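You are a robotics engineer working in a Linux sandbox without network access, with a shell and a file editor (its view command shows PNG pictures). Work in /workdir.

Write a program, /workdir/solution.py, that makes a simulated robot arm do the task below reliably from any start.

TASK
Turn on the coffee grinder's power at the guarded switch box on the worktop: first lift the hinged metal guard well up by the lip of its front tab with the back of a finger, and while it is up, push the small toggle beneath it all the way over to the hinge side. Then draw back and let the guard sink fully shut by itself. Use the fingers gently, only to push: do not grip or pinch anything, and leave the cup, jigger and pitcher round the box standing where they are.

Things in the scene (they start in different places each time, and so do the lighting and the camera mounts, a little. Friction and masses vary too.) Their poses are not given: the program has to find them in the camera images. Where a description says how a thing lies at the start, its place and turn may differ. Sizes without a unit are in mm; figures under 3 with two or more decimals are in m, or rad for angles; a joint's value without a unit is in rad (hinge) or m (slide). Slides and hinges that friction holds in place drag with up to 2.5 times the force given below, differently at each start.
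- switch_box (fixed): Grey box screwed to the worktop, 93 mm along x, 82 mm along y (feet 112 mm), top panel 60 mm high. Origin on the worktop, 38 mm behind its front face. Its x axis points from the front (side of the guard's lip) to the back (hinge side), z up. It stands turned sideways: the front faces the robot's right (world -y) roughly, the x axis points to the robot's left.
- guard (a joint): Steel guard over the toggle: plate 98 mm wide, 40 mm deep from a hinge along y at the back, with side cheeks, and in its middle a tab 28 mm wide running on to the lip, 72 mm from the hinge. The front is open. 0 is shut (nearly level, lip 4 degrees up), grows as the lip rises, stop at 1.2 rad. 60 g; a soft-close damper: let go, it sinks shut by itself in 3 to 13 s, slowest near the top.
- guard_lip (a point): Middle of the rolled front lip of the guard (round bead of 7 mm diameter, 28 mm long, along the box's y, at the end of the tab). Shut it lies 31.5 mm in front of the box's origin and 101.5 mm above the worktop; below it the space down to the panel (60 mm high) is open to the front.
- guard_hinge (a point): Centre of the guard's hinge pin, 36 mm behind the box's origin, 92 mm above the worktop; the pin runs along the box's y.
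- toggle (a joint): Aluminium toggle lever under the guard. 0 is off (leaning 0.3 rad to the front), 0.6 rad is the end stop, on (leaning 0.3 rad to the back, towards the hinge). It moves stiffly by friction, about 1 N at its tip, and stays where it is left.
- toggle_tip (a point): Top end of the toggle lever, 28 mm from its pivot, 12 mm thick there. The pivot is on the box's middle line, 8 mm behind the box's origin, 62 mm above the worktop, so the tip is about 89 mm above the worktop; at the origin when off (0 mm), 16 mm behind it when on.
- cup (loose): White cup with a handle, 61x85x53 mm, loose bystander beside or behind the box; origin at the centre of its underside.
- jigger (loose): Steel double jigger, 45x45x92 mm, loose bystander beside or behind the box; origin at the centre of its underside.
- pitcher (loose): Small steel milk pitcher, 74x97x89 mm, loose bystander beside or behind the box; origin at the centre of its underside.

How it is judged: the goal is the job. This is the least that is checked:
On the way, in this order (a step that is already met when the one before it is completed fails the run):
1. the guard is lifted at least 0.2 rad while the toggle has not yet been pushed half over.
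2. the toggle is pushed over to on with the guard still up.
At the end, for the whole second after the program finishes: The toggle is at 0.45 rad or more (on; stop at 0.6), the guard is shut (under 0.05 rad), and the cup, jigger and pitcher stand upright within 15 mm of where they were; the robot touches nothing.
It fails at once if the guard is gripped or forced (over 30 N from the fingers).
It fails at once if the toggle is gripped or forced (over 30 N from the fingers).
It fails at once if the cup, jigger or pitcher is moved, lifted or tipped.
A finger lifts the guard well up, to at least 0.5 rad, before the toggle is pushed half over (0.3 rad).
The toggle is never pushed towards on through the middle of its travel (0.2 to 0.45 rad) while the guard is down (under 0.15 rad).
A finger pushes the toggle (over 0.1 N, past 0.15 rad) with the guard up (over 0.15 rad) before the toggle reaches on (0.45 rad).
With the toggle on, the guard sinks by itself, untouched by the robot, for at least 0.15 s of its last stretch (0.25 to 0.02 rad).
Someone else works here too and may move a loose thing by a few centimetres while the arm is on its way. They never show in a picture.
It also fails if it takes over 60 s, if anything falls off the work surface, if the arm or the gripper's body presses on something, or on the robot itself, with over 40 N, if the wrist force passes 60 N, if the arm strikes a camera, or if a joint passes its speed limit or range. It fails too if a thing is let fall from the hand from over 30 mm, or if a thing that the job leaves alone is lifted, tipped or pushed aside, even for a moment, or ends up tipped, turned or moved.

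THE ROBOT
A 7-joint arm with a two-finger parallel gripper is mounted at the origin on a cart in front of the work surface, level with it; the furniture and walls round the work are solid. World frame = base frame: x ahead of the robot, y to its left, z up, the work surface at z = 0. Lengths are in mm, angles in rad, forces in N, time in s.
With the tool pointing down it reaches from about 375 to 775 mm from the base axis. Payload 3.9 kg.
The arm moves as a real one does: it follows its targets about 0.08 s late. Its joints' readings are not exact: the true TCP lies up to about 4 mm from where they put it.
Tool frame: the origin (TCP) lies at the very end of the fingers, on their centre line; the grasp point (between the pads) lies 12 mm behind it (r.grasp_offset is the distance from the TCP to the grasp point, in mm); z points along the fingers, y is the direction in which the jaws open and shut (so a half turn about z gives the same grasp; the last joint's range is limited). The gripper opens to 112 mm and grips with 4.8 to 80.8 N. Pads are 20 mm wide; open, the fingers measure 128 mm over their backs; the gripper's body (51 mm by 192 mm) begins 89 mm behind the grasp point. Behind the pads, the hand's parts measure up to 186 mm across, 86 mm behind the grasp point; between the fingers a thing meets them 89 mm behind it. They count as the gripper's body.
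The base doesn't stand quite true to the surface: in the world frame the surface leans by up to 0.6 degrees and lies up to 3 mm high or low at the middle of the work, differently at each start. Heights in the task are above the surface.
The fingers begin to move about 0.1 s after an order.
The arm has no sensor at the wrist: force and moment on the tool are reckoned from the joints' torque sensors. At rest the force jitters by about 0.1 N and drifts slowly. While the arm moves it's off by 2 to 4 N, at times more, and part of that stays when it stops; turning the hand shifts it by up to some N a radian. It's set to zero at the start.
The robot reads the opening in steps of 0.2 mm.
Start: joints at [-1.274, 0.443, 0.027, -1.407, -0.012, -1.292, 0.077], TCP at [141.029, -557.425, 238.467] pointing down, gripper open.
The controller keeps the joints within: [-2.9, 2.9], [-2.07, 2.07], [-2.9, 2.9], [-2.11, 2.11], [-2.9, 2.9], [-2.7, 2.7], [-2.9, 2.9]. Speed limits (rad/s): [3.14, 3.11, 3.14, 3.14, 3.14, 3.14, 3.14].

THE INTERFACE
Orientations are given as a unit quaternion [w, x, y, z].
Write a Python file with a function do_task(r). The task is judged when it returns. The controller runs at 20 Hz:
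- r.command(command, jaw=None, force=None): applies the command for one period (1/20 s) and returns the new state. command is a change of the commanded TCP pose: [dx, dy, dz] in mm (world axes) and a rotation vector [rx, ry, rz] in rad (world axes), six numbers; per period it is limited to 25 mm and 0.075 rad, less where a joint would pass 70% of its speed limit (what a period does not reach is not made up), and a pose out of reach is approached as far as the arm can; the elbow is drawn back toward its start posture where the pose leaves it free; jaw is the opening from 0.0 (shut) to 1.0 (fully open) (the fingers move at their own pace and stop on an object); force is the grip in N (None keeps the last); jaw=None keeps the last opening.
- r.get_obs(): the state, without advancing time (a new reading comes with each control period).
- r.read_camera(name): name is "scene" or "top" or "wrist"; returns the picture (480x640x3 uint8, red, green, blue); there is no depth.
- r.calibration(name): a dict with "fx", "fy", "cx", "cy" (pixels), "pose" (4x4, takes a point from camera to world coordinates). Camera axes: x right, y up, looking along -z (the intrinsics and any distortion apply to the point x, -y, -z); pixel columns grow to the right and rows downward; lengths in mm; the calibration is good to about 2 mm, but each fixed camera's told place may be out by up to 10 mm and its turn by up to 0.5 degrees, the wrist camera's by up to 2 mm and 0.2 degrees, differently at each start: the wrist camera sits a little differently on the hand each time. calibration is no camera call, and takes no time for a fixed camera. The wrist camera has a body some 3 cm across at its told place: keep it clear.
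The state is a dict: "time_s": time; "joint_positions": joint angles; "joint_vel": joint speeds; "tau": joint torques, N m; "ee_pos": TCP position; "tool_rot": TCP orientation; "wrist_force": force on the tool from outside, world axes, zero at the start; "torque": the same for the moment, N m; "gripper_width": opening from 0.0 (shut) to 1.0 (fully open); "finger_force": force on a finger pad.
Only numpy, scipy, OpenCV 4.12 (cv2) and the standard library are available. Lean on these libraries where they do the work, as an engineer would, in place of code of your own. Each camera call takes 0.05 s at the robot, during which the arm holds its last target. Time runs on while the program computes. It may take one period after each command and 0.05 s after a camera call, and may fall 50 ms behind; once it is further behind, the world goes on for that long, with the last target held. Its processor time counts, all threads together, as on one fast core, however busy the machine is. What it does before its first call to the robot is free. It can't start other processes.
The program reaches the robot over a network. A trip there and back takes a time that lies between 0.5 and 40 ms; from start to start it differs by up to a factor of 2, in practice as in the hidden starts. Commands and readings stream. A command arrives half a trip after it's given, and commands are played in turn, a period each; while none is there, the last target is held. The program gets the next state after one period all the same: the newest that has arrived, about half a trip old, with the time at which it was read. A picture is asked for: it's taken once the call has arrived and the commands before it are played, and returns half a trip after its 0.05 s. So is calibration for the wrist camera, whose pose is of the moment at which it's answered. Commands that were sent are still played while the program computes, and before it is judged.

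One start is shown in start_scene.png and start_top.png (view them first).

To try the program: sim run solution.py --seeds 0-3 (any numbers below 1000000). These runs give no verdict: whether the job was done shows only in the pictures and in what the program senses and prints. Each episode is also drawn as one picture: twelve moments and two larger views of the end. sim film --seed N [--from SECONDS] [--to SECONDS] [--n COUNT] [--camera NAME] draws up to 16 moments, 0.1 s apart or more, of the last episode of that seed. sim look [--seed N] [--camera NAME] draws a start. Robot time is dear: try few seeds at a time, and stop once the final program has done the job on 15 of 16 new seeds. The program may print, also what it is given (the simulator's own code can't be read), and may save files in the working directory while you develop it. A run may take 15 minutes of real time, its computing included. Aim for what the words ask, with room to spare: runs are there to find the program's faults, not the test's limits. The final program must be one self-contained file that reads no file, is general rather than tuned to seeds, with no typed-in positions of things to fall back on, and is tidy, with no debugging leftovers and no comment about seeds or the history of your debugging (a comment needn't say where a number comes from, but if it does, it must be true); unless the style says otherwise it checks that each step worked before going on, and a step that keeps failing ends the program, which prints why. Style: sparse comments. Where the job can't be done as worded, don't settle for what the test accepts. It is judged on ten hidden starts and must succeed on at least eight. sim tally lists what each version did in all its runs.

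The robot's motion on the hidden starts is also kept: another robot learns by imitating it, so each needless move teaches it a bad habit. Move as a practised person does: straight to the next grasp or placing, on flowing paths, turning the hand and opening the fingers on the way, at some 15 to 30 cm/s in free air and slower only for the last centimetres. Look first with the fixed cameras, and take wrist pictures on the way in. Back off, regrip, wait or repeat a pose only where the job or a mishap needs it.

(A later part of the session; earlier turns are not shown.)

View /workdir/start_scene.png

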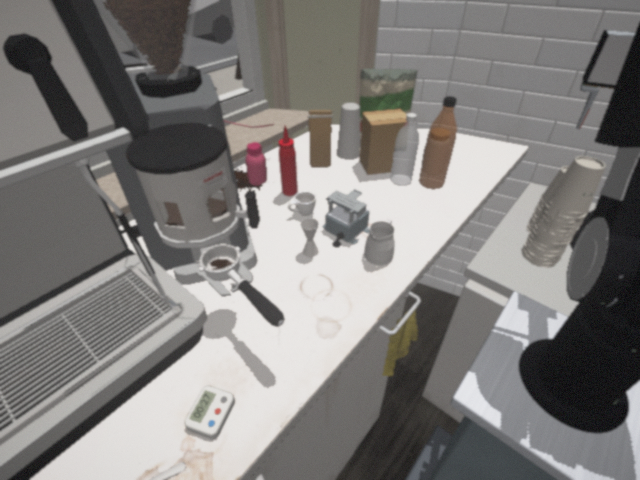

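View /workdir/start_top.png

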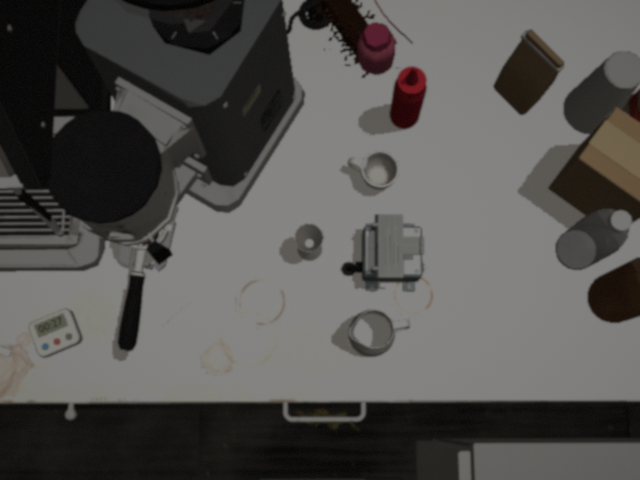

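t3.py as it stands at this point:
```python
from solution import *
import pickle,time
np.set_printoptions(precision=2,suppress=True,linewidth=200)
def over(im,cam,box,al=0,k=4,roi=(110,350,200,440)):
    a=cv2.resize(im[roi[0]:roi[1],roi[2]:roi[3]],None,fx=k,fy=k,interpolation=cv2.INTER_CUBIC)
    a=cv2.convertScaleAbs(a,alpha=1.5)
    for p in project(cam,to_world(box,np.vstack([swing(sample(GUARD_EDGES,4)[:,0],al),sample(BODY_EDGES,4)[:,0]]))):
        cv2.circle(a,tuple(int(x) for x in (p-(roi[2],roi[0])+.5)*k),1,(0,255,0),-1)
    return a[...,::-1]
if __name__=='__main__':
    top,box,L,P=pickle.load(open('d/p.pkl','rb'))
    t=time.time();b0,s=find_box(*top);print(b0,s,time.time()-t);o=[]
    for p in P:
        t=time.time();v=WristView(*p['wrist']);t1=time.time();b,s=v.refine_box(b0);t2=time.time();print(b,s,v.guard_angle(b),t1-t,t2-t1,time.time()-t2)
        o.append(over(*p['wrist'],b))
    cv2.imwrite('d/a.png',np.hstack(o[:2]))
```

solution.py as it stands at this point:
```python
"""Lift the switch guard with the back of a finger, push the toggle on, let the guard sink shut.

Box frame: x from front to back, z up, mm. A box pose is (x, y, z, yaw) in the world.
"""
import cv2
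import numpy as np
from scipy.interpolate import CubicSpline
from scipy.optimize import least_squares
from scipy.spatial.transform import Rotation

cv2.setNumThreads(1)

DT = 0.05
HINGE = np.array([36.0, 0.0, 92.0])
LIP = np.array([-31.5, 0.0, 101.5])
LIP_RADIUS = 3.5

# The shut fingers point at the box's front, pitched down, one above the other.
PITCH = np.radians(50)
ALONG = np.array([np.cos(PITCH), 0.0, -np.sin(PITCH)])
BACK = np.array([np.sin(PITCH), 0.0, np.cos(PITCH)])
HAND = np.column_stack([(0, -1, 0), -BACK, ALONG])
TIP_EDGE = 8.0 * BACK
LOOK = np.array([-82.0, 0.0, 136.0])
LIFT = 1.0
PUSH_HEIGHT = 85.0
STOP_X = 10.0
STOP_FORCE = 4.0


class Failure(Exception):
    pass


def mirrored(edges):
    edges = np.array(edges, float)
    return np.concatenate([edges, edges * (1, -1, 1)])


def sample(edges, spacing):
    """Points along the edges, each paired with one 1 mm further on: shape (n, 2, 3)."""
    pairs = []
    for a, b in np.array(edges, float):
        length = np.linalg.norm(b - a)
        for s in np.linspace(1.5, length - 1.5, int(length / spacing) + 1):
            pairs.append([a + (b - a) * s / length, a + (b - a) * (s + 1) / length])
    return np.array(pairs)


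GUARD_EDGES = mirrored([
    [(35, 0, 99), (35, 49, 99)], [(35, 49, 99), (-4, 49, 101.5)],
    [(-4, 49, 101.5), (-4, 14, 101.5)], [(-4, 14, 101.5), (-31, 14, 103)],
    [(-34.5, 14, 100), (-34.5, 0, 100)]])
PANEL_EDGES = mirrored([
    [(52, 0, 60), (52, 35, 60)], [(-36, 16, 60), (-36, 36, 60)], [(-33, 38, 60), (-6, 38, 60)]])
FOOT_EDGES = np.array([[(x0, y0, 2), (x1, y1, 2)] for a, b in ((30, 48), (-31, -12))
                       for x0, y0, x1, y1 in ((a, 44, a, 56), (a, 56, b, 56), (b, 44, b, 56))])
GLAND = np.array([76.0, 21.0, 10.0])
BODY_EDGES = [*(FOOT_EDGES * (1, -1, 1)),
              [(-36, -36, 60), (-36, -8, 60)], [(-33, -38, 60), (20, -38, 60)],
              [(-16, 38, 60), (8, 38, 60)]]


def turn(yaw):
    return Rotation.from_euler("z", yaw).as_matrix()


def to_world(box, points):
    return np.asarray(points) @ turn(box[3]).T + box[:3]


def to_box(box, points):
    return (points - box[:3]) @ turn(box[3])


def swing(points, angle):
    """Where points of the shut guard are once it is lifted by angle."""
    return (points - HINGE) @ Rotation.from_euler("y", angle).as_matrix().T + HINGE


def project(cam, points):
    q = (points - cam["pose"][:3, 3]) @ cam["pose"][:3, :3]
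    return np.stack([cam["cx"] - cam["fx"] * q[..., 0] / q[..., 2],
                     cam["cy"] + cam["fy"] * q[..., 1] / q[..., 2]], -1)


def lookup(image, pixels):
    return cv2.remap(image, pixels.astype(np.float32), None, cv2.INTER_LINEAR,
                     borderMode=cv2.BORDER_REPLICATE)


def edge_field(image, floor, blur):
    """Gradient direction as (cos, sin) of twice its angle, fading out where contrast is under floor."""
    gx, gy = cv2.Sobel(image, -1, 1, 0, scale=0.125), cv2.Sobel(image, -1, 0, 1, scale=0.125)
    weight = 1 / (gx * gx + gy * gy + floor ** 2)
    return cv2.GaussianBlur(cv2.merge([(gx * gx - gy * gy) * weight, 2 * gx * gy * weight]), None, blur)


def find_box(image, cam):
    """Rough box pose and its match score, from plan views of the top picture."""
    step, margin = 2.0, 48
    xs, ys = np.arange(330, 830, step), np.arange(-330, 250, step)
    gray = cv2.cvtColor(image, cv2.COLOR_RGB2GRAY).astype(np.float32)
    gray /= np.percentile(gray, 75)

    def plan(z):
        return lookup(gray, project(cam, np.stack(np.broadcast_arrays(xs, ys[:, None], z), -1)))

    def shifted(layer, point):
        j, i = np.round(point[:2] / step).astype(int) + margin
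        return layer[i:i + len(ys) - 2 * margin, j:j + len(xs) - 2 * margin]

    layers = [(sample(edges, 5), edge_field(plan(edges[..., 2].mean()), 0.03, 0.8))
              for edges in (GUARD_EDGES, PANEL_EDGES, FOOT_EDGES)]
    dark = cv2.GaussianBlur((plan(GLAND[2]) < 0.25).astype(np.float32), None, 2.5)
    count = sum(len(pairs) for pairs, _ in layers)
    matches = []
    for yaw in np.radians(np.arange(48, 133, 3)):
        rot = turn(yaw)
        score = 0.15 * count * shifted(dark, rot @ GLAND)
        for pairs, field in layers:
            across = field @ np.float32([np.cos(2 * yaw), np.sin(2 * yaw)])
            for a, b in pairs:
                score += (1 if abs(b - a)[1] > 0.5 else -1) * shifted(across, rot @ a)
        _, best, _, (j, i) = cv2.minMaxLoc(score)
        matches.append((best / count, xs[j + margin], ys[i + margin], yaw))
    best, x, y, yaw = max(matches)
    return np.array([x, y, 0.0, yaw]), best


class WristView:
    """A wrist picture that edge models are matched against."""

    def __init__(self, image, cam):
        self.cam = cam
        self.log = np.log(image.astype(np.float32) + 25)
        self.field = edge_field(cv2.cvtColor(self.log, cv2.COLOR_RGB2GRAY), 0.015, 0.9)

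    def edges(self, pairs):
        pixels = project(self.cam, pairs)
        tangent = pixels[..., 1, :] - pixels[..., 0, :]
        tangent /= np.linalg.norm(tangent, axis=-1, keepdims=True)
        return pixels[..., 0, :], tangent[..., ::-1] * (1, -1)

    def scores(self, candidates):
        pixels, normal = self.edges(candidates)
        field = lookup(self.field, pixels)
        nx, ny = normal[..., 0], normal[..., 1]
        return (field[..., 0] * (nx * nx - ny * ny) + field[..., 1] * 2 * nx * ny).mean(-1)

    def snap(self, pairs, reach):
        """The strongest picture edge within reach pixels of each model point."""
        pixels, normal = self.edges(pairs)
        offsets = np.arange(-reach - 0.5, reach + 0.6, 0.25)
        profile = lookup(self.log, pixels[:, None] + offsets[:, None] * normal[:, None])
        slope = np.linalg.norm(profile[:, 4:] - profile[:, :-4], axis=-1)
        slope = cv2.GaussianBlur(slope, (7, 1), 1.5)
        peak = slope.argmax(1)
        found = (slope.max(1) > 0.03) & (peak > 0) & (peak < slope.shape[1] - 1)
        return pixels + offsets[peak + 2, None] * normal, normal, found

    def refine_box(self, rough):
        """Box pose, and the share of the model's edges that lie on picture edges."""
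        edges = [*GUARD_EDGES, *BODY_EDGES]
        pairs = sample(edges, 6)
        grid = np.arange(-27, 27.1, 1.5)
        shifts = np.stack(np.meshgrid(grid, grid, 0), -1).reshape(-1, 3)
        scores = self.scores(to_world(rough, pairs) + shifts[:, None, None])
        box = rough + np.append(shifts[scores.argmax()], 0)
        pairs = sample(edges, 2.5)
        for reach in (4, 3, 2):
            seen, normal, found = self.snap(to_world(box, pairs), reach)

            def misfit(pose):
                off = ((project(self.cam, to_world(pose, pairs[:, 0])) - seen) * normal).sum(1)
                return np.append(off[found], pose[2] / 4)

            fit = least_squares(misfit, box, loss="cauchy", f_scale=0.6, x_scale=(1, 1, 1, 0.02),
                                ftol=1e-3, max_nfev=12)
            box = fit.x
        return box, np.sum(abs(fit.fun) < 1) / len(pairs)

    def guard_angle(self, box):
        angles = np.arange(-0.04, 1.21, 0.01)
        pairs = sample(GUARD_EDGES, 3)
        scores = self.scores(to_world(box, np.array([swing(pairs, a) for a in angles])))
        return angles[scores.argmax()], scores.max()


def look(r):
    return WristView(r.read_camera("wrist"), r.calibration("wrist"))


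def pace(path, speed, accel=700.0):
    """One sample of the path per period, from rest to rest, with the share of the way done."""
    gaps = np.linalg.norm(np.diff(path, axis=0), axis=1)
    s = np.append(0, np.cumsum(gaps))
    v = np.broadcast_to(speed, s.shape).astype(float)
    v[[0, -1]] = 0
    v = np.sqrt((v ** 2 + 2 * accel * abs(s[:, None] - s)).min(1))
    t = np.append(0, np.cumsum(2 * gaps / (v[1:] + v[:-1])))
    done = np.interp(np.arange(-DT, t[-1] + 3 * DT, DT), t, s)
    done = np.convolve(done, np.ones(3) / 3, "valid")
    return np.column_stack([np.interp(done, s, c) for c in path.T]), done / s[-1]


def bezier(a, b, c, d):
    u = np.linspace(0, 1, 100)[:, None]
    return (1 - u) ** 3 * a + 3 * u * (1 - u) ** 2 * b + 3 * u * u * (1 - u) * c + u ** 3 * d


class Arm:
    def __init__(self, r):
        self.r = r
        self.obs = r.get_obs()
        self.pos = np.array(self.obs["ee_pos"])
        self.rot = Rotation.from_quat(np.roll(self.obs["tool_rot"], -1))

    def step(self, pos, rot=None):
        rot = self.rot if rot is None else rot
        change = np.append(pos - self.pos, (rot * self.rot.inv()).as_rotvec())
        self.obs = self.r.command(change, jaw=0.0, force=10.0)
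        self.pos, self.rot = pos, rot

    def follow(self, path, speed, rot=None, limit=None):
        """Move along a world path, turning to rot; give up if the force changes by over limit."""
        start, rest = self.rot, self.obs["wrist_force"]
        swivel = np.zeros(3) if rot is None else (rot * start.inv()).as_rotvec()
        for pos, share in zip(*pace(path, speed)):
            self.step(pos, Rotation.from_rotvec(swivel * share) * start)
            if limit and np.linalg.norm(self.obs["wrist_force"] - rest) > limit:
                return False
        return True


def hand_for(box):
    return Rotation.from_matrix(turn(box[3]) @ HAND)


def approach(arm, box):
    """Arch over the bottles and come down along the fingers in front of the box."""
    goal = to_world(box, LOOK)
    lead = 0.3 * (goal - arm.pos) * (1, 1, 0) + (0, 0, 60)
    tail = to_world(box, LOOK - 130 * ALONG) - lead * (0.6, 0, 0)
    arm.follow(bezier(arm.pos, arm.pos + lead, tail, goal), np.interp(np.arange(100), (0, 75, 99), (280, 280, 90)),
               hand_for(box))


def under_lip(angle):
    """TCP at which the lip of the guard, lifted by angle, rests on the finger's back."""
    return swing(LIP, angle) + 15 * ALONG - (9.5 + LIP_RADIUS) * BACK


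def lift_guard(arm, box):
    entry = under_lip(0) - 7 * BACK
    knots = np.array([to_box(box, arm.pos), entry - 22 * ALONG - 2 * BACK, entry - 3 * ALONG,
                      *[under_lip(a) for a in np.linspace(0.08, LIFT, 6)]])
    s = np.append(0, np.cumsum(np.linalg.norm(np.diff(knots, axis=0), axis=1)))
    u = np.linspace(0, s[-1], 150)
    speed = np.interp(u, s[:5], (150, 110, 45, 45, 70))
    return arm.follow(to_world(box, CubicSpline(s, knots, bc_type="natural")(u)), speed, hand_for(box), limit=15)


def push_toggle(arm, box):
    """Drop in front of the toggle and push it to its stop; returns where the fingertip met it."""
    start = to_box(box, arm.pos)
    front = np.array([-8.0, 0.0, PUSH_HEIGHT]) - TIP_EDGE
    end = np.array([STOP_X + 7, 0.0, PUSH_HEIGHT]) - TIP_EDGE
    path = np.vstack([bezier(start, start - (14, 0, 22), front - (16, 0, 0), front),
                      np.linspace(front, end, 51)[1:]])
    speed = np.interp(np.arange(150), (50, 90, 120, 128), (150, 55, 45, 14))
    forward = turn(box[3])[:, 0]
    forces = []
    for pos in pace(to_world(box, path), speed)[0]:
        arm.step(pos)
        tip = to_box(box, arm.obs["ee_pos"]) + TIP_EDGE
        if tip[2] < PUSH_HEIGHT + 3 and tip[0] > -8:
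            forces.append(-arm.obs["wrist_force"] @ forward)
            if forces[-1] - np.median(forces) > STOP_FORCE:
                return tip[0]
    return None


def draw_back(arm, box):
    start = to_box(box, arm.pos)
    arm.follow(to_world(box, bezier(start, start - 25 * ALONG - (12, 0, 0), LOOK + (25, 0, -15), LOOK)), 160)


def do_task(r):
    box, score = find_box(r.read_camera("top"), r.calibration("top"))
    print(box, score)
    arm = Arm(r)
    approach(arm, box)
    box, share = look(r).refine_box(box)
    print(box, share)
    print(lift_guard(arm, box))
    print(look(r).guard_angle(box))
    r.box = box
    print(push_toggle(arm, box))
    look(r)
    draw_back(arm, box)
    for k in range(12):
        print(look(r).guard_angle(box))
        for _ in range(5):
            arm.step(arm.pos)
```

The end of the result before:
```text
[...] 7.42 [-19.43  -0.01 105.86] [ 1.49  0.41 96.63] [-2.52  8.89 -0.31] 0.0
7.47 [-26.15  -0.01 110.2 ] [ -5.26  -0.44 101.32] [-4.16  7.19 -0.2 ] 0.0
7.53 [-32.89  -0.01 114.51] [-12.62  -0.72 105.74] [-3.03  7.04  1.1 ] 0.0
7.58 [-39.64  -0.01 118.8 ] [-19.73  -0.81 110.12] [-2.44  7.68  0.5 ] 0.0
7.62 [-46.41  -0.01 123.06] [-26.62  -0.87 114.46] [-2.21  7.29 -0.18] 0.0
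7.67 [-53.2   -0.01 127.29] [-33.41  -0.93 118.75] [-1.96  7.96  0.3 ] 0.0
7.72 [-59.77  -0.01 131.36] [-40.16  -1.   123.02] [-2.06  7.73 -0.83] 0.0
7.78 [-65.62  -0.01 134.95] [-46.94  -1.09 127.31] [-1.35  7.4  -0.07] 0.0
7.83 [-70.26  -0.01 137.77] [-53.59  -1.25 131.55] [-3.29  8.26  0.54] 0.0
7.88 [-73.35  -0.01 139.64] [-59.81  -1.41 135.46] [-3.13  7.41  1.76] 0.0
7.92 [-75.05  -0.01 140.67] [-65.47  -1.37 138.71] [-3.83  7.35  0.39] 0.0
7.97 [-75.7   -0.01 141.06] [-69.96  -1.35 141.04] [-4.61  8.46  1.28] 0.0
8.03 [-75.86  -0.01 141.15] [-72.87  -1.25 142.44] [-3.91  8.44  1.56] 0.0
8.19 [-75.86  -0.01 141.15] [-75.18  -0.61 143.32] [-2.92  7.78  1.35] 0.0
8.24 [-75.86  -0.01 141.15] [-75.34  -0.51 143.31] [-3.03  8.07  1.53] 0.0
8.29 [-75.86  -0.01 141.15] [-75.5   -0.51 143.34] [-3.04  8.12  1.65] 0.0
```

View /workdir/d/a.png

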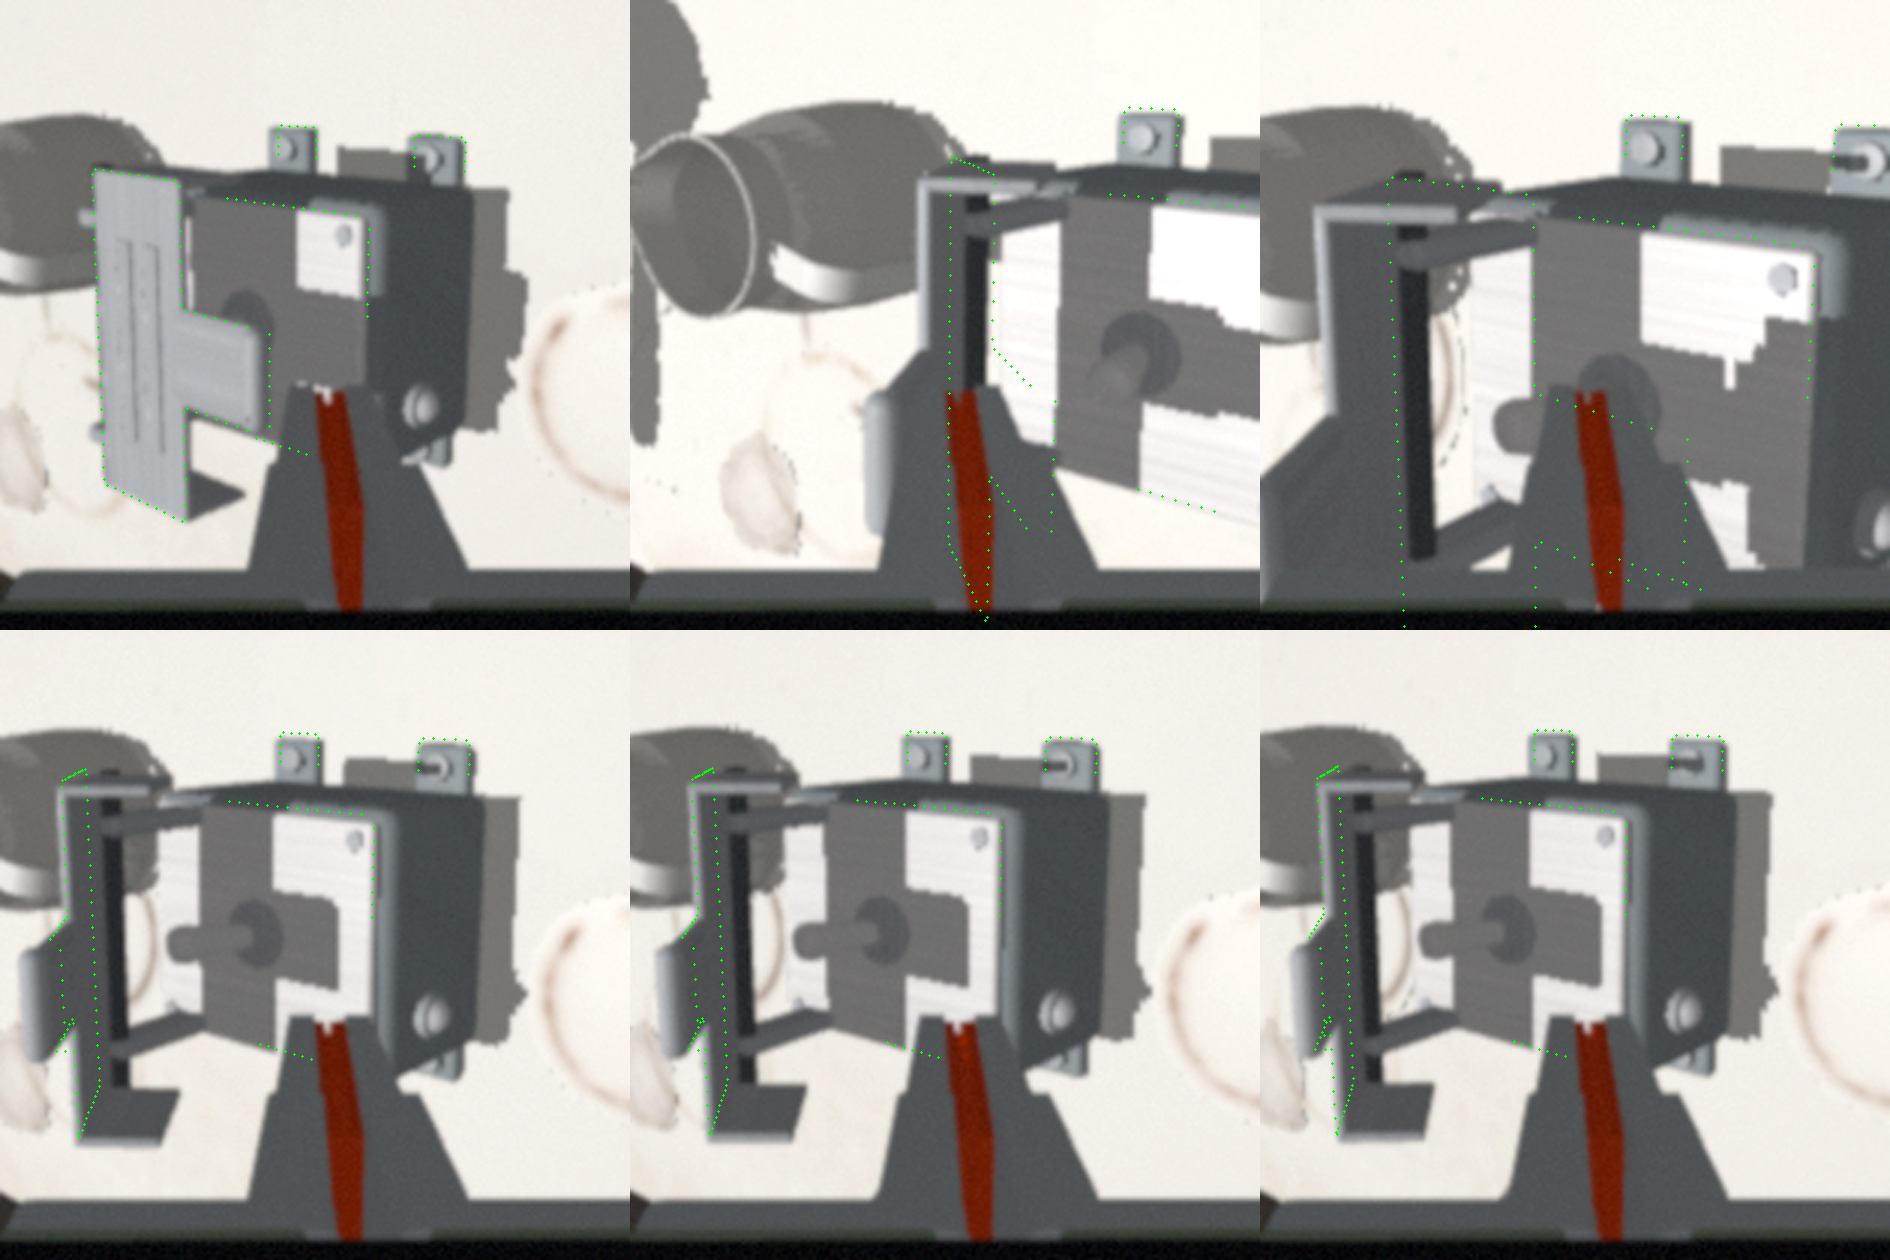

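```bash
cd /workdir; cat > t5.py <<'E'
from t3 import *
top,box,L0,P0=pickle.load(open('d/p.pkl','rb'))
L,P=pickle.load(open('d/r_0.pkl','rb'))
b=np.array([524.25,-31.85,-1.4,1.563])
print([round(o['finger_force'],3) for p,o in L[70:110]])
def crop(im,cam,pts,roi,k=7):
    a=cv2.convertScaleAbs(cv2.resize(im[roi[0]:roi[1],roi[2]:roi[3]],None,fx=k,fy=k,interpolation=cv2.INTER_CUBIC),alpha=1.6)
    for p in project(cam,pts): cv2.circle(a,tuple(int(x) for x in (p-(roi[2],roi[0])+.5)*k),2,(0,255,0),-1)
    return a[...,::-1]
hp=np.linspace((36,-49,92),(36,49,92),12)
tog=np.linspace((8,0,62),(16.3,0,88.7),5)
lip=np.linspace((-31.5,-14,101.5),(-31.5,14,101.5),5)
body=sample(BODY_EDGES,4)[:,0];g=sample(GUARD_EDGES[[0,1,2,3,5,6,7,8]],5)[:,0]
A=crop(P[4][1],P[4][2],to_world(b,np.vstack([hp,tog,body,swing(np.vstack([lip,g]),.79)])),(170,320,220,390),6)
B=crop(*P0[0]['wrist'],to_world(b,np.vstack([lip,g,body])),(170,320,220,390),6)
cv2.imwrite('d/a.png',np.hstack([A,B]))
o=P0[0]['obs'];R=Rotation.from_quat(np.roll(o['tool_rot'],-1)).as_matrix()
pts=np.array([[x,y,z] for x in(-25.5,25.5) for y in(-96,96) for z in(-101,-190)]+[[0,0,0],[0,0,-350]])@R.T+o['ee_pos']
cv2.imwrite('d/b.png',np.hstack([crop(*P0[0]['scene'],pts,(0,200,300,500),4),crop(*P0[0]['top'],pts,(120,320,410,640),4)]))
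E
python3 t5.py
```

View /workdir/d/a.png

View /workdir/d/b.png

```text
[0.0, 0.0, 0.0, 0.0, 0.0, 0.0, 0.0, 0.0, 0.0, 0.0, 0.0, 0.671, 1.315, 1.5, 1.711, 1.878, 2.059, 2.055, 1.716, 1.542, 1.321, 1.093, 1.028, 0.942, 0.86, 0.79, 0.734, 0.692, 0.655, 1.041, 0.806, 0.0, 0.0, 0.0, 0.0, 0.0, 0.0, 0.0, 0.0, 0.0]
```

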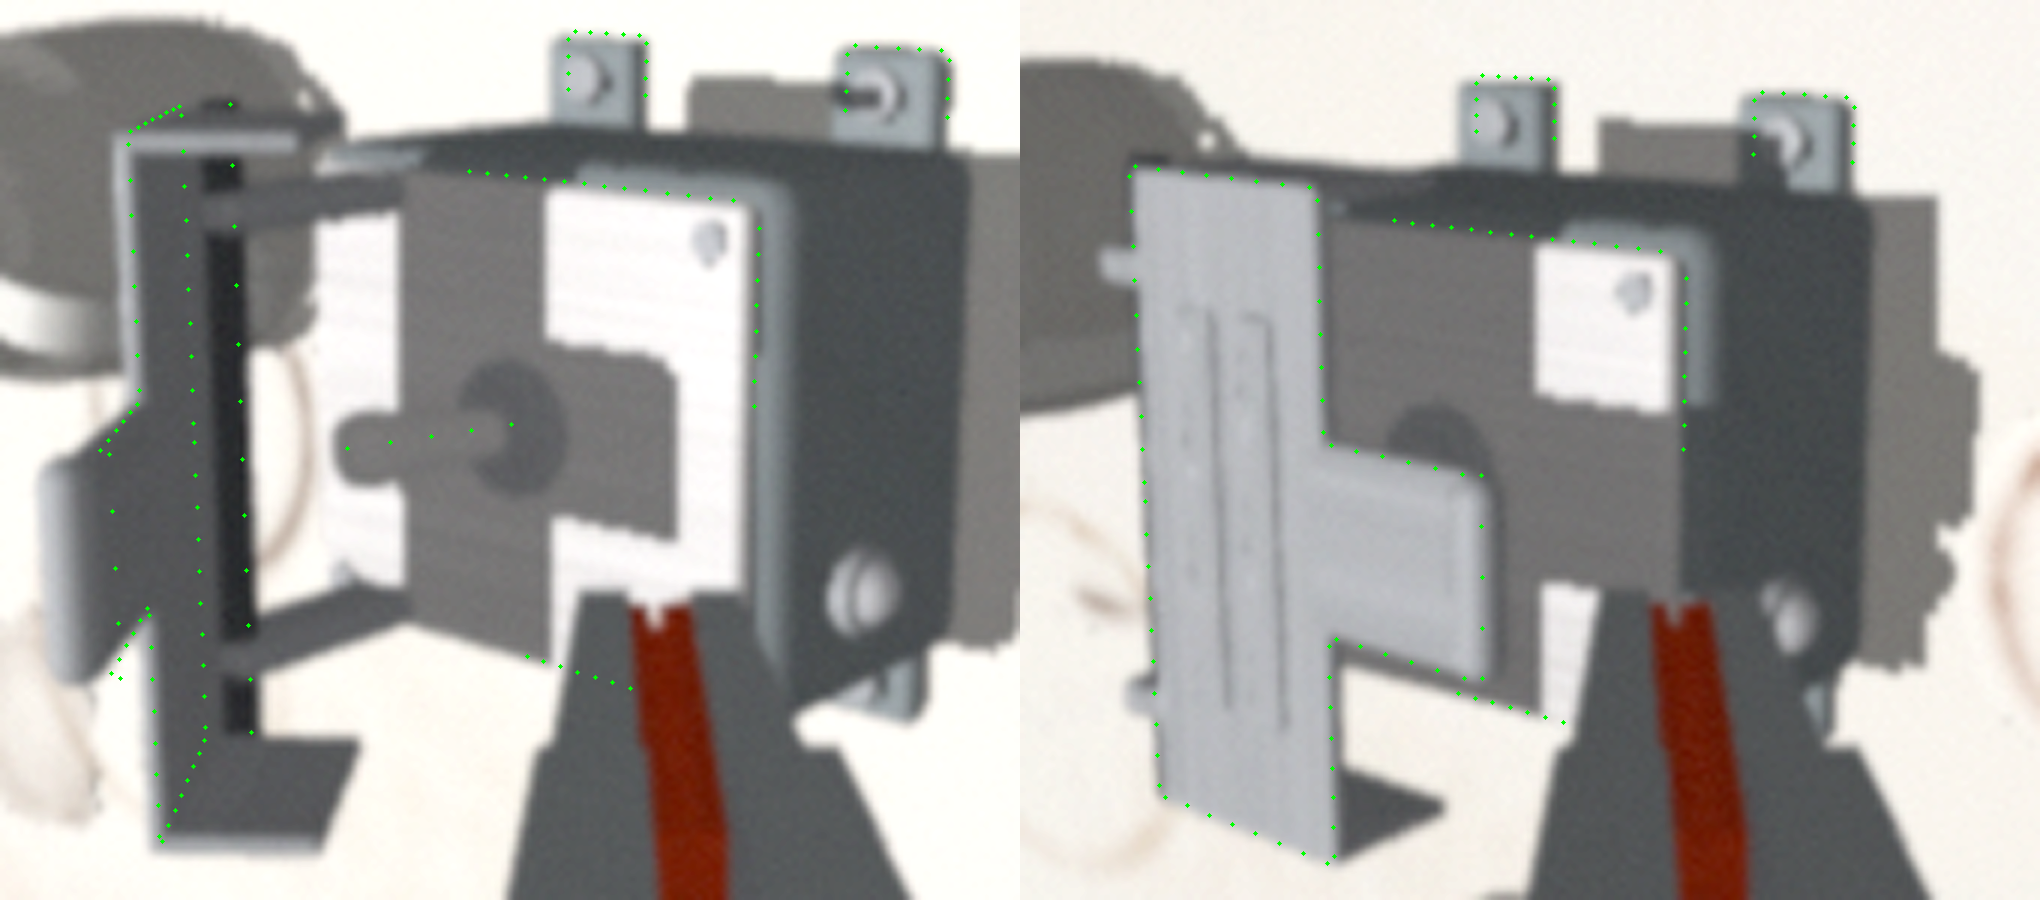

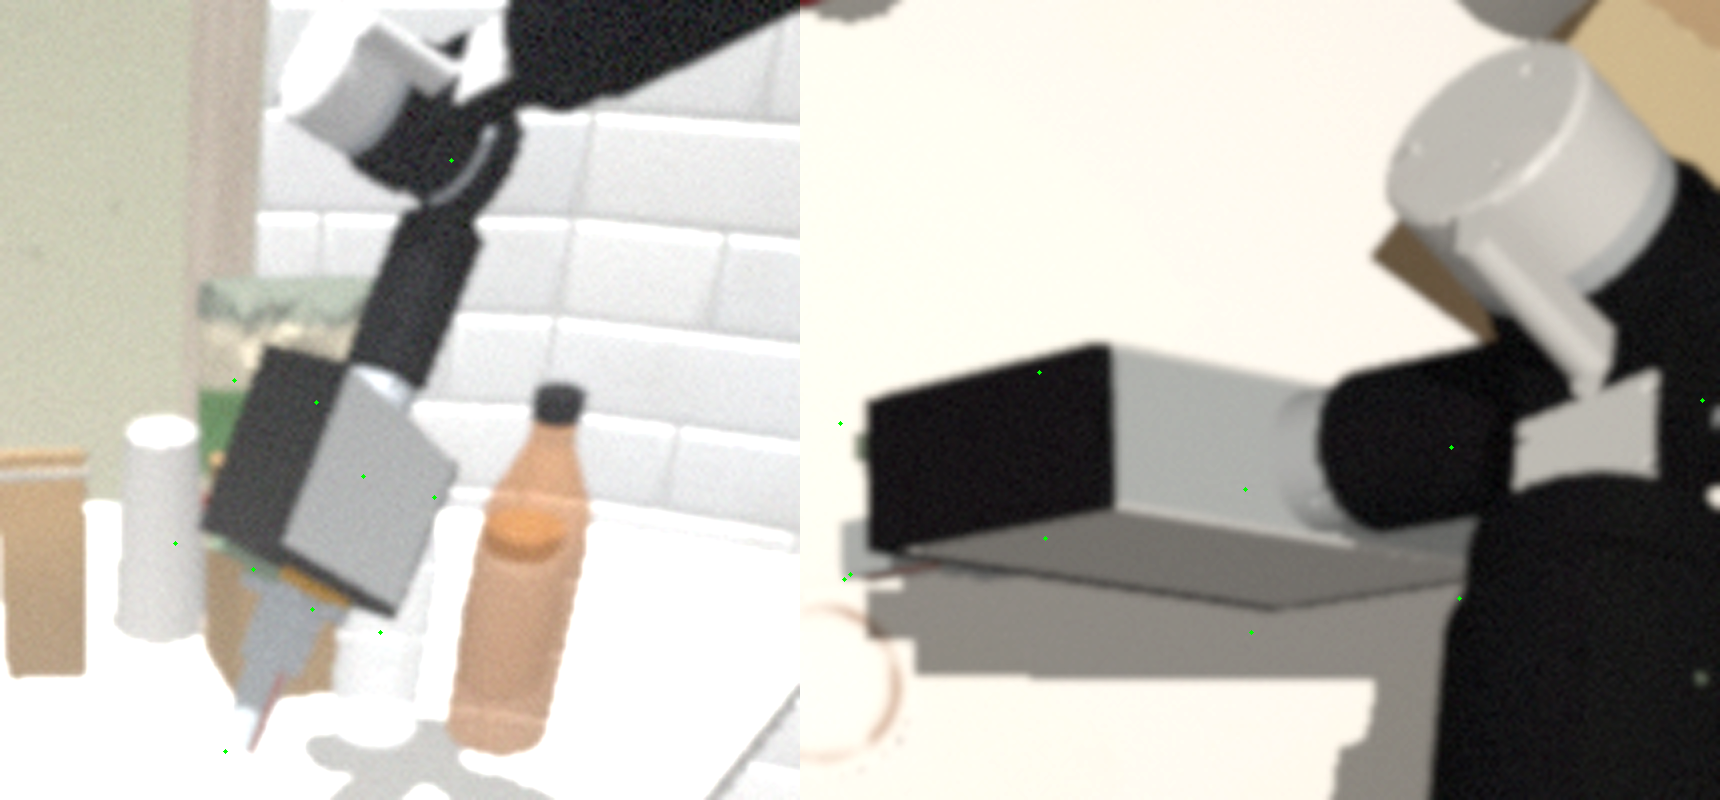

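```bash
cd /workdir; python3 - <<'E'
s=open('solution.py').read()
def rep(a,b):
    global s
    assert s.count(a)==1,a
    s=s.replace(a,b)
rep('''PITCH = np.radians(50)''','''PITCH = np.radians(55)''')
rep('''LOOK = np.array([-82.0, 0.0, 136.0])
LIFT = 1.0
PUSH_HEIGHT = 85.0
STOP_X = 10.0
STOP_FORCE = 4.0
''','''LOOK = np.array([-74.0, 0.0, 124.0])
LIFT = 1.0

# Where the fingertip's upper edge meets the toggle when off and when at its stop.
PUSH_HEIGHT = 82.0
OFF_X, ON_X = -5.0, 7.0

# Limits on the finger force reading, N.
TOUCH, STOP_RISE, TOO_HARD = 0.03, 0.9, 6.0
ATTEMPTS = 3
''')
rep('''    [(35, 0, 99), (35, 49, 99)], [(35, 49, 99), (-4, 49, 101.5)],
    [(-4, 49, 101.5), (-4, 14, 101.5)], [(-4, 14, 101.5), (-31, 14, 103)],
    [(-34.5, 14, 100), (-34.5, 0, 100)]])''','''    [(35, 0, 97), (35, 49, 97)], [(35, 49, 97), (-4.5, 49, 99.5)],
    [(-4.5, 49, 99.5), (-4.5, 14, 99.5)], [(-4.5, 14, 99.5), (-31, 14, 102)],
    [(-34, 14, 100.5), (-34, 0, 100.5)]])''')
rep("((30, 48), (-31, -12))","((28.5, 49.5), (-32, -11))")
i=s.index('    def guard_angle');j=s.index('def pace')
s=s[:i]+'''    def guard_angle(self, box):
        """Angle of a guard that is partly or fully down, or None if none is made out."""
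        angles = np.arange(-0.1, 0.6, 0.005)
        pairs = sample(GUARD_EDGES, 3)
        scores = self.scores(to_world(box, np.array([swing(pairs, a) for a in angles])))
        return angles[scores.argmax()] if scores.max() > 0.4 else None


def look(r):
    cam = r.calibration("wrist")
    return WristView(r.read_camera("wrist"), cam)


'''+s[j:]
i=s.index('    def follow')
s=s[:i]+'''    def moving(self, path, speed, rot=None):
        """Move along a world path, turning to rot, and yield the state after each period."""
        start = self.rot
        swivel = np.zeros(3) if rot is None else (rot * start.inv()).as_rotvec()
        for pos, share in zip(*pace(path, speed)):
            self.step(pos, Rotation.from_rotvec(swivel * share) * start)
            yield self.obs

    def move(self, path, speed, rot=None):
        for _ in self.moving(path, speed, rot):
            pass

    def hold(self, seconds):
        for _ in range(round(seconds / DT)):
            self.step(self.pos, self.rot)


def hand_for(box):
    return Rotation.from_matrix(turn(box[3]) @ HAND)


def locate_box(r):
    for _ in range(ATTEMPTS):
        box, score = find_box(r.read_camera("top"), r.calibration("top"))
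        print("DBG top", box, score)
        if score > 0.4:
            return box
    raise Failure("the switch box is not to be seen in the top picture")


def approach(arm, box):
    """Arch round the tall bottles and come down in front of the box."""
    goal = to_world(box, LOOK)
    way = (goal - arm.pos) * (1, 1, 0)
    path = bezier(arm.pos, arm.pos + 0.3 * way + (-25, 25, 60), goal - 0.22 * way + (0, 0, 110), goal)
    arm.move(path, np.interp(np.arange(len(path)), (75, 95, 99), (280, 130, 50)), hand_for(box))


def measure_box(arm, rough):
    for _ in range(ATTEMPTS):
        box, share = look(arm.r).refine_box(rough)
        print("DBG wrist", box, share)
        if share > 0.45 and abs(box[2]) < 12:
            return box
        arm.hold(0.2)
    raise Failure("the switch box does not match its model in the wrist picture")


def under_lip(angle):
    """TCP at which the lip of the guard, lifted by angle, rests on the finger's back."""
    return swing(LIP, angle) + 15 * ALONG - (9.5 + LIP_RADIUS) * BACK


def lift_guard(arm, box):
    """Slip under the lip and carry it up its arc; true if the finger felt it near the top."""
    entry = under_lip(0) - 7 * BACK
    knots = np.array([to_box(box, arm.pos), entry - 22 * ALONG - BACK, entry - 3 * ALONG,
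                      *[under_lip(a) for a in np.linspace(0.08, LIFT, 6)]])
    s = np.append(0, np.cumsum(np.linalg.norm(np.diff(knots, axis=0), axis=1)))
    u = np.linspace(0, s[-1], 150)
    path = CubicSpline(s, knots, bc_type="natural")(u)
    felt = 0
    for obs in arm.moving(to_world(box, path), np.interp(u, s[:6], (150, 110, 45, 45, 60, 80)), hand_for(box)):
        if obs["finger_force"] > TOO_HARD:
            return False
        felt += obs["finger_force"] > TOUCH and to_box(box, obs["ee_pos"])[2] > under_lip(0.7)[2]
    print("DBG felt", felt)
    return felt >= 2


def push_toggle(arm, box):
    """Drop in front of the toggle and push; true if it came to a firm stop where on should be."""
    start = to_box(box, arm.pos)
    front = np.array([OFF_X - 4, 0, PUSH_HEIGHT]) - TIP_EDGE
    end = np.array([ON_X + 9, 0, PUSH_HEIGHT]) - TIP_EDGE
    path = np.vstack([bezier(start, start - (20, 0, 18), front - (20, 0, -3), front),
                      np.linspace(front, end, 51)[1:]])
    speed = np.interp(np.arange(len(path)), (50, 90, 118, 128), (150, 55, 45, 14))
    xs, forces = [], []
    for obs in arm.moving(to_world(box, path), speed):
        x, _, z = to_box(box, obs["ee_pos"]) + TIP_EDGE
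        force = obs["finger_force"]
        if z < PUSH_HEIGHT + 4 and force > TOUCH:
            xs.append(x)
            forces.append(force)
        stalled = len(xs) > 3 and xs[-1] - xs[-3] < 0.6
        if stalled and x > ON_X - 4 and force > min(forces[-8:]) + STOP_RISE:
            print("DBG stop", x, xs[0], np.round(forces, 1))
            return True
        if force > TOO_HARD:
            return False
    return False


def draw_back(arm, box):
    start = to_box(box, arm.pos)
    arm.move(to_world(box, bezier(start, start - 15 * ALONG - (15, 0, 0), LOOK + (25, 0, -12), LOOK)), 160)


def await_shut(arm, box):
    """Watch the guard until it is down and has stopped moving."""
    deadline = arm.obs["time_s"] + 16
    angles = []
    while arm.obs["time_s"] < deadline:
        arm.hold(0.15)
        angle = look(arm.r).guard_angle(box)
        angles = [] if angle is None else angles[-2:] + [angle]
        print("DBG a", angle and round(angle, 3), end=" ")
        if len(angles) == 3 and max(angles) < 0.1 and np.ptp(angles) < 0.018:
            return
    raise Failure("the guard was not seen to sink shut")


def switch_on(r):
    box = locate_box(r)
    arm = Arm(r)
    approach(arm, box)
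    for _ in range(ATTEMPTS):
        box = measure_box(arm, box)
        if not lift_guard(arm, box):
            trouble = "the finger did not carry the guard up"
        elif not push_toggle(arm, box):
            trouble = "the toggle was not felt to reach its stop"
        else:
            trouble = None
        draw_back(arm, box)
        await_shut(arm, box)
        if trouble is None:
            return
        print(trouble)
    raise Failure(f"{trouble} (tried {ATTEMPTS} times)")


def do_task(r):
    try:
        switch_on(r)
        print("Toggle on, guard shut.")
    except Failure as why:
        print("Stopped:", why)
'''
rep('''    def step(self, pos, rot=None):
        rot = self.rot if rot is None else rot
''','''    def step(self, pos, rot):
''')
open('solution.py','w').write(s)
E
sed -i 's/al=0,k=4/al=0,k=4/' t3.py; python3 t3.py
cat > t6.py <<'E'
from solution import *
class R:
    def get_obs(s):return {'ee_pos':np.array([141,-557,238.]),'tool_rot':np.array([0,.789,-.614,0])}
    def command(s,c,**k):
        s.n+=1;s.mx=np.maximum(s.mx,[np.linalg.norm(c[:3]),np.linalg.norm(c[3:])]);s.T.append((s.a.pos,s.a.rot));return s.get_obs()
pts=np.array([[x,y,z] for x in(-26,0,26) for y in np.linspace(-96,96,9) for z in(-98,-150,-207)]+[[0,0,0],[0,0,-50],[88,0,-190],[73,0,-175],[73,-15,-180]]+[[65*np.cos(a),65*np.sin(a),-300] for a in np.arange(0,6.3,.5)])
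obs={'brown':(494,-452,38,265),'clear':(577,-400,35,215),'red':(809,-125,24,212),'card':(700,-420,65,180),'bag':(830,-320,45,175),'cups':(148,-516,45,175)}
for x in (500,570,650):
  for y in (-110,40):
    for yaw in (65,90,115):
      r=R();r.n=0;r.mx=0;r.T=[];a=r.a=Arm(r);b=np.array([x,y,0,np.radians(yaw)]);approach(a,b)
      r.T.append((to_world(b,under_lip(0)-7*BACK),a.rot))
      W=np.vstack([q.apply(pts)+p for p,q in r.T])
      print(x,y,yaw,r.n,r.mx.round(3),{k:int(np.hypot(np.maximum(np.hypot(W[:,0]-o[0],W[:,1]-o[1])-o[2],0),np.maximum(W[:,2]-o[3],0)).min()) for k,o in obs.items()})
E
python3 t6.py
```

```text
[534.   -34.     0.     1.57] 0.6724576509915865 0.07388687133789062
[524.33 -31.4    0.53   1.57] 0.9220183486238532 0.005000000000000088 0.006786823272705078 0.03515315055847168 0.006155252456665039
[524.68 -31.63   0.56   1.57] 0.8669724770642202 8.326672684688674e-17 0.005282402038574219 0.032613277435302734 0.006275653839111328
[524.68 -31.73   0.81   1.56] 0.6972477064220184 8.326672684688674e-17 0.002282857894897461 0.023647069931030273 0.006341695785522461
500 -110 65 52 [14.     0.028] {'brown': 82, 'clear': 99, 'red': 268, 'card': 172, 'bag': 276, 'cups': 63}
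500 -110 90 54 [14.     0.036] {'brown': 15, 'clear': 30, 'red': 235, 'card': 123, 'bag': 212, 'cups': 63}
500 -110 115 56 [14.     0.044] {'brown': 17, 'clear': 17, 'red': 163, 'card': 65, 'bag': 161, 'cups': 63}
500 40 65 62 [14.     0.023] {'brown': 188, 'clear': 214, 'red': 268, 'card': 277, 'bag': 325, 'cups': 63}
500 40 90 63 [14.    0.03] {'brown': 133, 'clear': 140, 'red': 198, 'card': 200, 'bag': 275, 'cups': 63}
500 40 115 64 [14.     0.037] {'brown': 107, 'clear': 124, 'red': 148, 'card': 173, 'bag': 194, 'cups': 63}
570 -110 65 56 [14.     0.025] {'brown': 45, 'clear': 70, 'red': 198, 'card': 125, 'bag': 209, 'cups': 63}
570 -110 90 58 [14.     0.033] {'brown': 11, 'clear': 3, 'red': 178, 'card': 62, 'bag': 149, 'cups': 63}
570 -110 115 60 [14.     0.041] {'brown': 4, 'clear': 5, 'red': 105, 'card': 35, 'bag': 92, 'cups': 63}
570 40 65 65 [14.     0.022] {'brown': 167, 'clear': 174, 'red': 199, 'card': 242, 'bag': 268, 'cups': 63}
570 40 90 66 [14.     0.029] {'brown': 114, 'clear': 120, 'red': 129, 'card': 161, 'bag': 214, 'cups': 63}
570 40 115 68 [14.     0.035] {'brown': 89, 'clear': 103, 'red': 94, 'card': 151, 'bag': 144, 'cups': 63}
650 -110 65 61 [14.     0.023] {'brown': 33, 'clear': 23, 'red': 119, 'card': 87, 'bag': 135, 'cups': 63}
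650 -110 90 62 [14.    0.03] {'brown': 3, 'clear': 0, 'red': 109, 'card': 15, 'bag': 87, 'cups': 63}
650 -110 115 65 [14.     0.037] {'brown': 4, 'clear': 6, 'red': 61, 'card': 23, 'bag': 20, 'cups': 63}
650 40 65 69 [14.    0.02] {'brown': 138, 'clear': 144, 'red': 119, 'card': 191, 'bag': 212, 'cups': 63}
650 40 90 70 [14.     0.027] {'brown': 92, 'clear': 101, 'red': 53, 'card': 137, 'bag': 147, 'cups': 63}
650 40 115 72 [14.     0.033] {'brown': 66, 'clear': 80, 'red': 24, 'card': 131, 'bag': 107, 'cups': 63}
```

```bash
cd /workdir; python3 - <<'E'
s=open('solution.py').read()
a="    path = bezier(arm.pos, arm.pos + 0.3 * way + (-25, 25, 60), goal - 0.22 * way + (0, 0, 110), goal)\n"
assert a in s
s=s.replace(a,"    path = bezier(arm.pos, arm.pos + way * (0.2, 0.45, 0) + (0, 0, 60),\n                  goal - way * (0.27, 0.05, 0) + (0, 0, 130), goal)\n")
open('solution.py','w').write(s)
E
python3 t6.py | grep -- -110;  cat solution.py wrap.txt > dev.py; sim run dev.py --seeds 1-4
```

```text
500 -110 65 54 [14.     0.027] {'brown': 82, 'clear': 99, 'red': 268, 'card': 172, 'bag': 276, 'cups': 63}
500 -110 90 55 [14.     0.035] {'brown': 29, 'clear': 30, 'red': 235, 'card': 123, 'bag': 212, 'cups': 63}
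500 -110 115 57 [14.     0.043] {'brown': 46, 'clear': 23, 'red': 163, 'card': 65, 'bag': 161, 'cups': 63}
570 -110 65 58 [14.     0.025] {'brown': 48, 'clear': 70, 'red': 198, 'card': 125, 'bag': 209, 'cups': 63}
570 -110 90 59 [14.     0.032] {'brown': 34, 'clear': 13, 'red': 178, 'card': 62, 'bag': 149, 'cups': 63}
570 -110 115 61 [14.    0.04] {'brown': 42, 'clear': 25, 'red': 105, 'card': 35, 'bag': 92, 'cups': 63}
650 -110 65 62 [14.     0.023] {'brown': 50, 'clear': 24, 'red': 119, 'card': 87, 'bag': 135, 'cups': 63}
650 -110 90 64 [14.    0.03] {'brown': 41, 'clear': 17, 'red': 109, 'card': 15, 'bag': 87, 'cups': 63}
650 -110 115 66 [14.     0.036] {'brown': 29, 'clear': 28, 'red': 61, 'card': 24, 'bag': 20, 'cups': 63}
seed 1: ran (17.64 s, 0.14 s of it while the program computed)
  peaks (forces smoothed over 0.04 s; joint_speed as a share of its limit): {'wrist_N': 8.13, 'joint_speed': 0.17}
  printed:
    DBG top [590.         -68.           0.           1.93731547] 0.6257840083195613
    DBG wrist [592.27801339 -78.43729131  -1.17292248   1.9230208 ] 0.7110091743119266
    DBG felt 7
    DBG stop 6.197002337396006 -3.0315835006037632 [1.4 1.3 1.2 1.1 1.1 1.1 1.5 2.6 3.3]
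    DBG a None DBG a None DBG a None DBG a None DBG a None DBG a None DBG a None DBG a None DBG a None DBG a 0.595 DBG a 0.595 DBG a 0.595 DBG a 0.595 DBG a 0.595 DBG a 0.585 DBG a 0.49 DBG a 0.45 DBG a 0.41 DBG a 0.365 DBG a 0.33 DBG a 0.295 DBG a 0.26 DBG a 0.22 DBG a 0.185 DBG a 0.145 DBG a 0.105 DBG a 0.065 DBG a 0.035 DBG a -0.01 DBG a -0.035 DBG a -0.03 DBG a -0.03 Toggle on, guard shut.
    rec 3
seed 2: ran (15.27 s, 0.14 s of it while the program computed)
  peaks (forces smoothed over 0.04 s; joint_speed as a share of its limit): {'wrist_N': 7.48, 'joint_speed': 0.15}
  printed:
    DBG top [616.         -66.           0.           1.57079633] 0.6703453650841347
    DBG wrist [602.1089704  -65.43956701  -3.77499034   1.56341525] 0.7110091743119266
    DBG felt 6
    DBG stop 7.244022086408367 -2.0685713824313927 [1.4 1.6 1.4 1.3 1.2 1.1 1.1 1.1 2.3 2.5]
    DBG a None DBG a None DBG a None DBG a None DBG a 0.595 DBG a 0.595 DBG a 0.595 DBG a 0.56 DBG a 0.52 DBG a 0.49 DBG a 0.45 DBG a 0.41 DBG a 0.37 DBG a 0.325 DBG a 0.28 DBG a 0.235 DBG a 0.195 DBG a 0.15 DBG a 0.105 DBG a 0.06 DBG a 0.015 DBG a 0.015 DBG a 0.01 Toggle on, guard shut.
    rec 4
seed 3: ran (13.87 s, 0.15 s of it while the program computed)
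  peaks (forces smoothed over 0.04 s; joint_speed as a share of its limit): {'wrist_N': 10.55, 'joint_speed': 0.13}
  printed:
    DBG top [538.         -68.           0.           1.20427718] 0.6718178382286659
    DBG wrist [535.07805091 -55.75355375  -4.81774202   1.21729465] 0.8623853211009175
    DBG felt 6
    DBG stop 7.802495747368001 -2.564569544857398 [1.9 2.  2.1 2.2 2.2 2.  1.8 2.4 4.2 4.1]
    DBG a None DBG a 0.135 DBG a 0.595 DBG a 0.595 DBG a 0.565 DBG a 0.525 DBG a 0.48 DBG a 0.43 DBG a 0.39 DBG a 0.335 DBG a 0.28 DBG a 0.23 DBG a 0.175 DBG a 0.115 DBG a 0.065 DBG a 0.02 DBG a 0.02 DBG a 0.02 Toggle on, guard shut.
    rec 1
seed 4: ran (16.37 s, 0.08 s of it while the program computed)
  peaks (forces smoothed over 0.04 s; joint_speed as a share of its limit): {'wrist_N': 9.06, 'joint_speed': 0.13}
  printed:
    DBG top [514.          12.           0.           1.41371669] 0.613281484750601
    DBG wrist [ 5.18677469e+02  1.48605830e+01 -8.23932553e-02  1.43322377e+00] 0.7477064220183486
    DBG felt 6
    DBG stop 5.913982495754112 -2.461827456000937 [1.9 2.1 2.2 2.  1.7 1.6 2.8 3.2]
    DBG a None DBG a None DBG a None DBG a None DBG a None DBG a None DBG a 0.085 DBG a 0.595 DBG a 0.585 DBG a 0.545 DBG a 0.515 DBG a 0.475 DBG a 0.44 DBG a 0.405 DBG a 0.365 DBG a 0.32 DBG a 0.28 DBG a 0.235 DBG a 0.19 DBG a 0.15 DBG a 0.11 DBG a 0.07 DBG a 0.02 DBG a -0.015 DBG a -0.005 DBG a -0.01 Toggle on, guard shut.
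    rec 2
seed 1 drawn, picture: /workdir/pics/film_7_1.png
seed 2 drawn, picture: /workdir/pics/film_7_2.png
seed 3 drawn, picture: /workdir/pics/film_7_3.png
seed 4 drawn, picture: /workdir/pics/film_7_4.png
4 run
```

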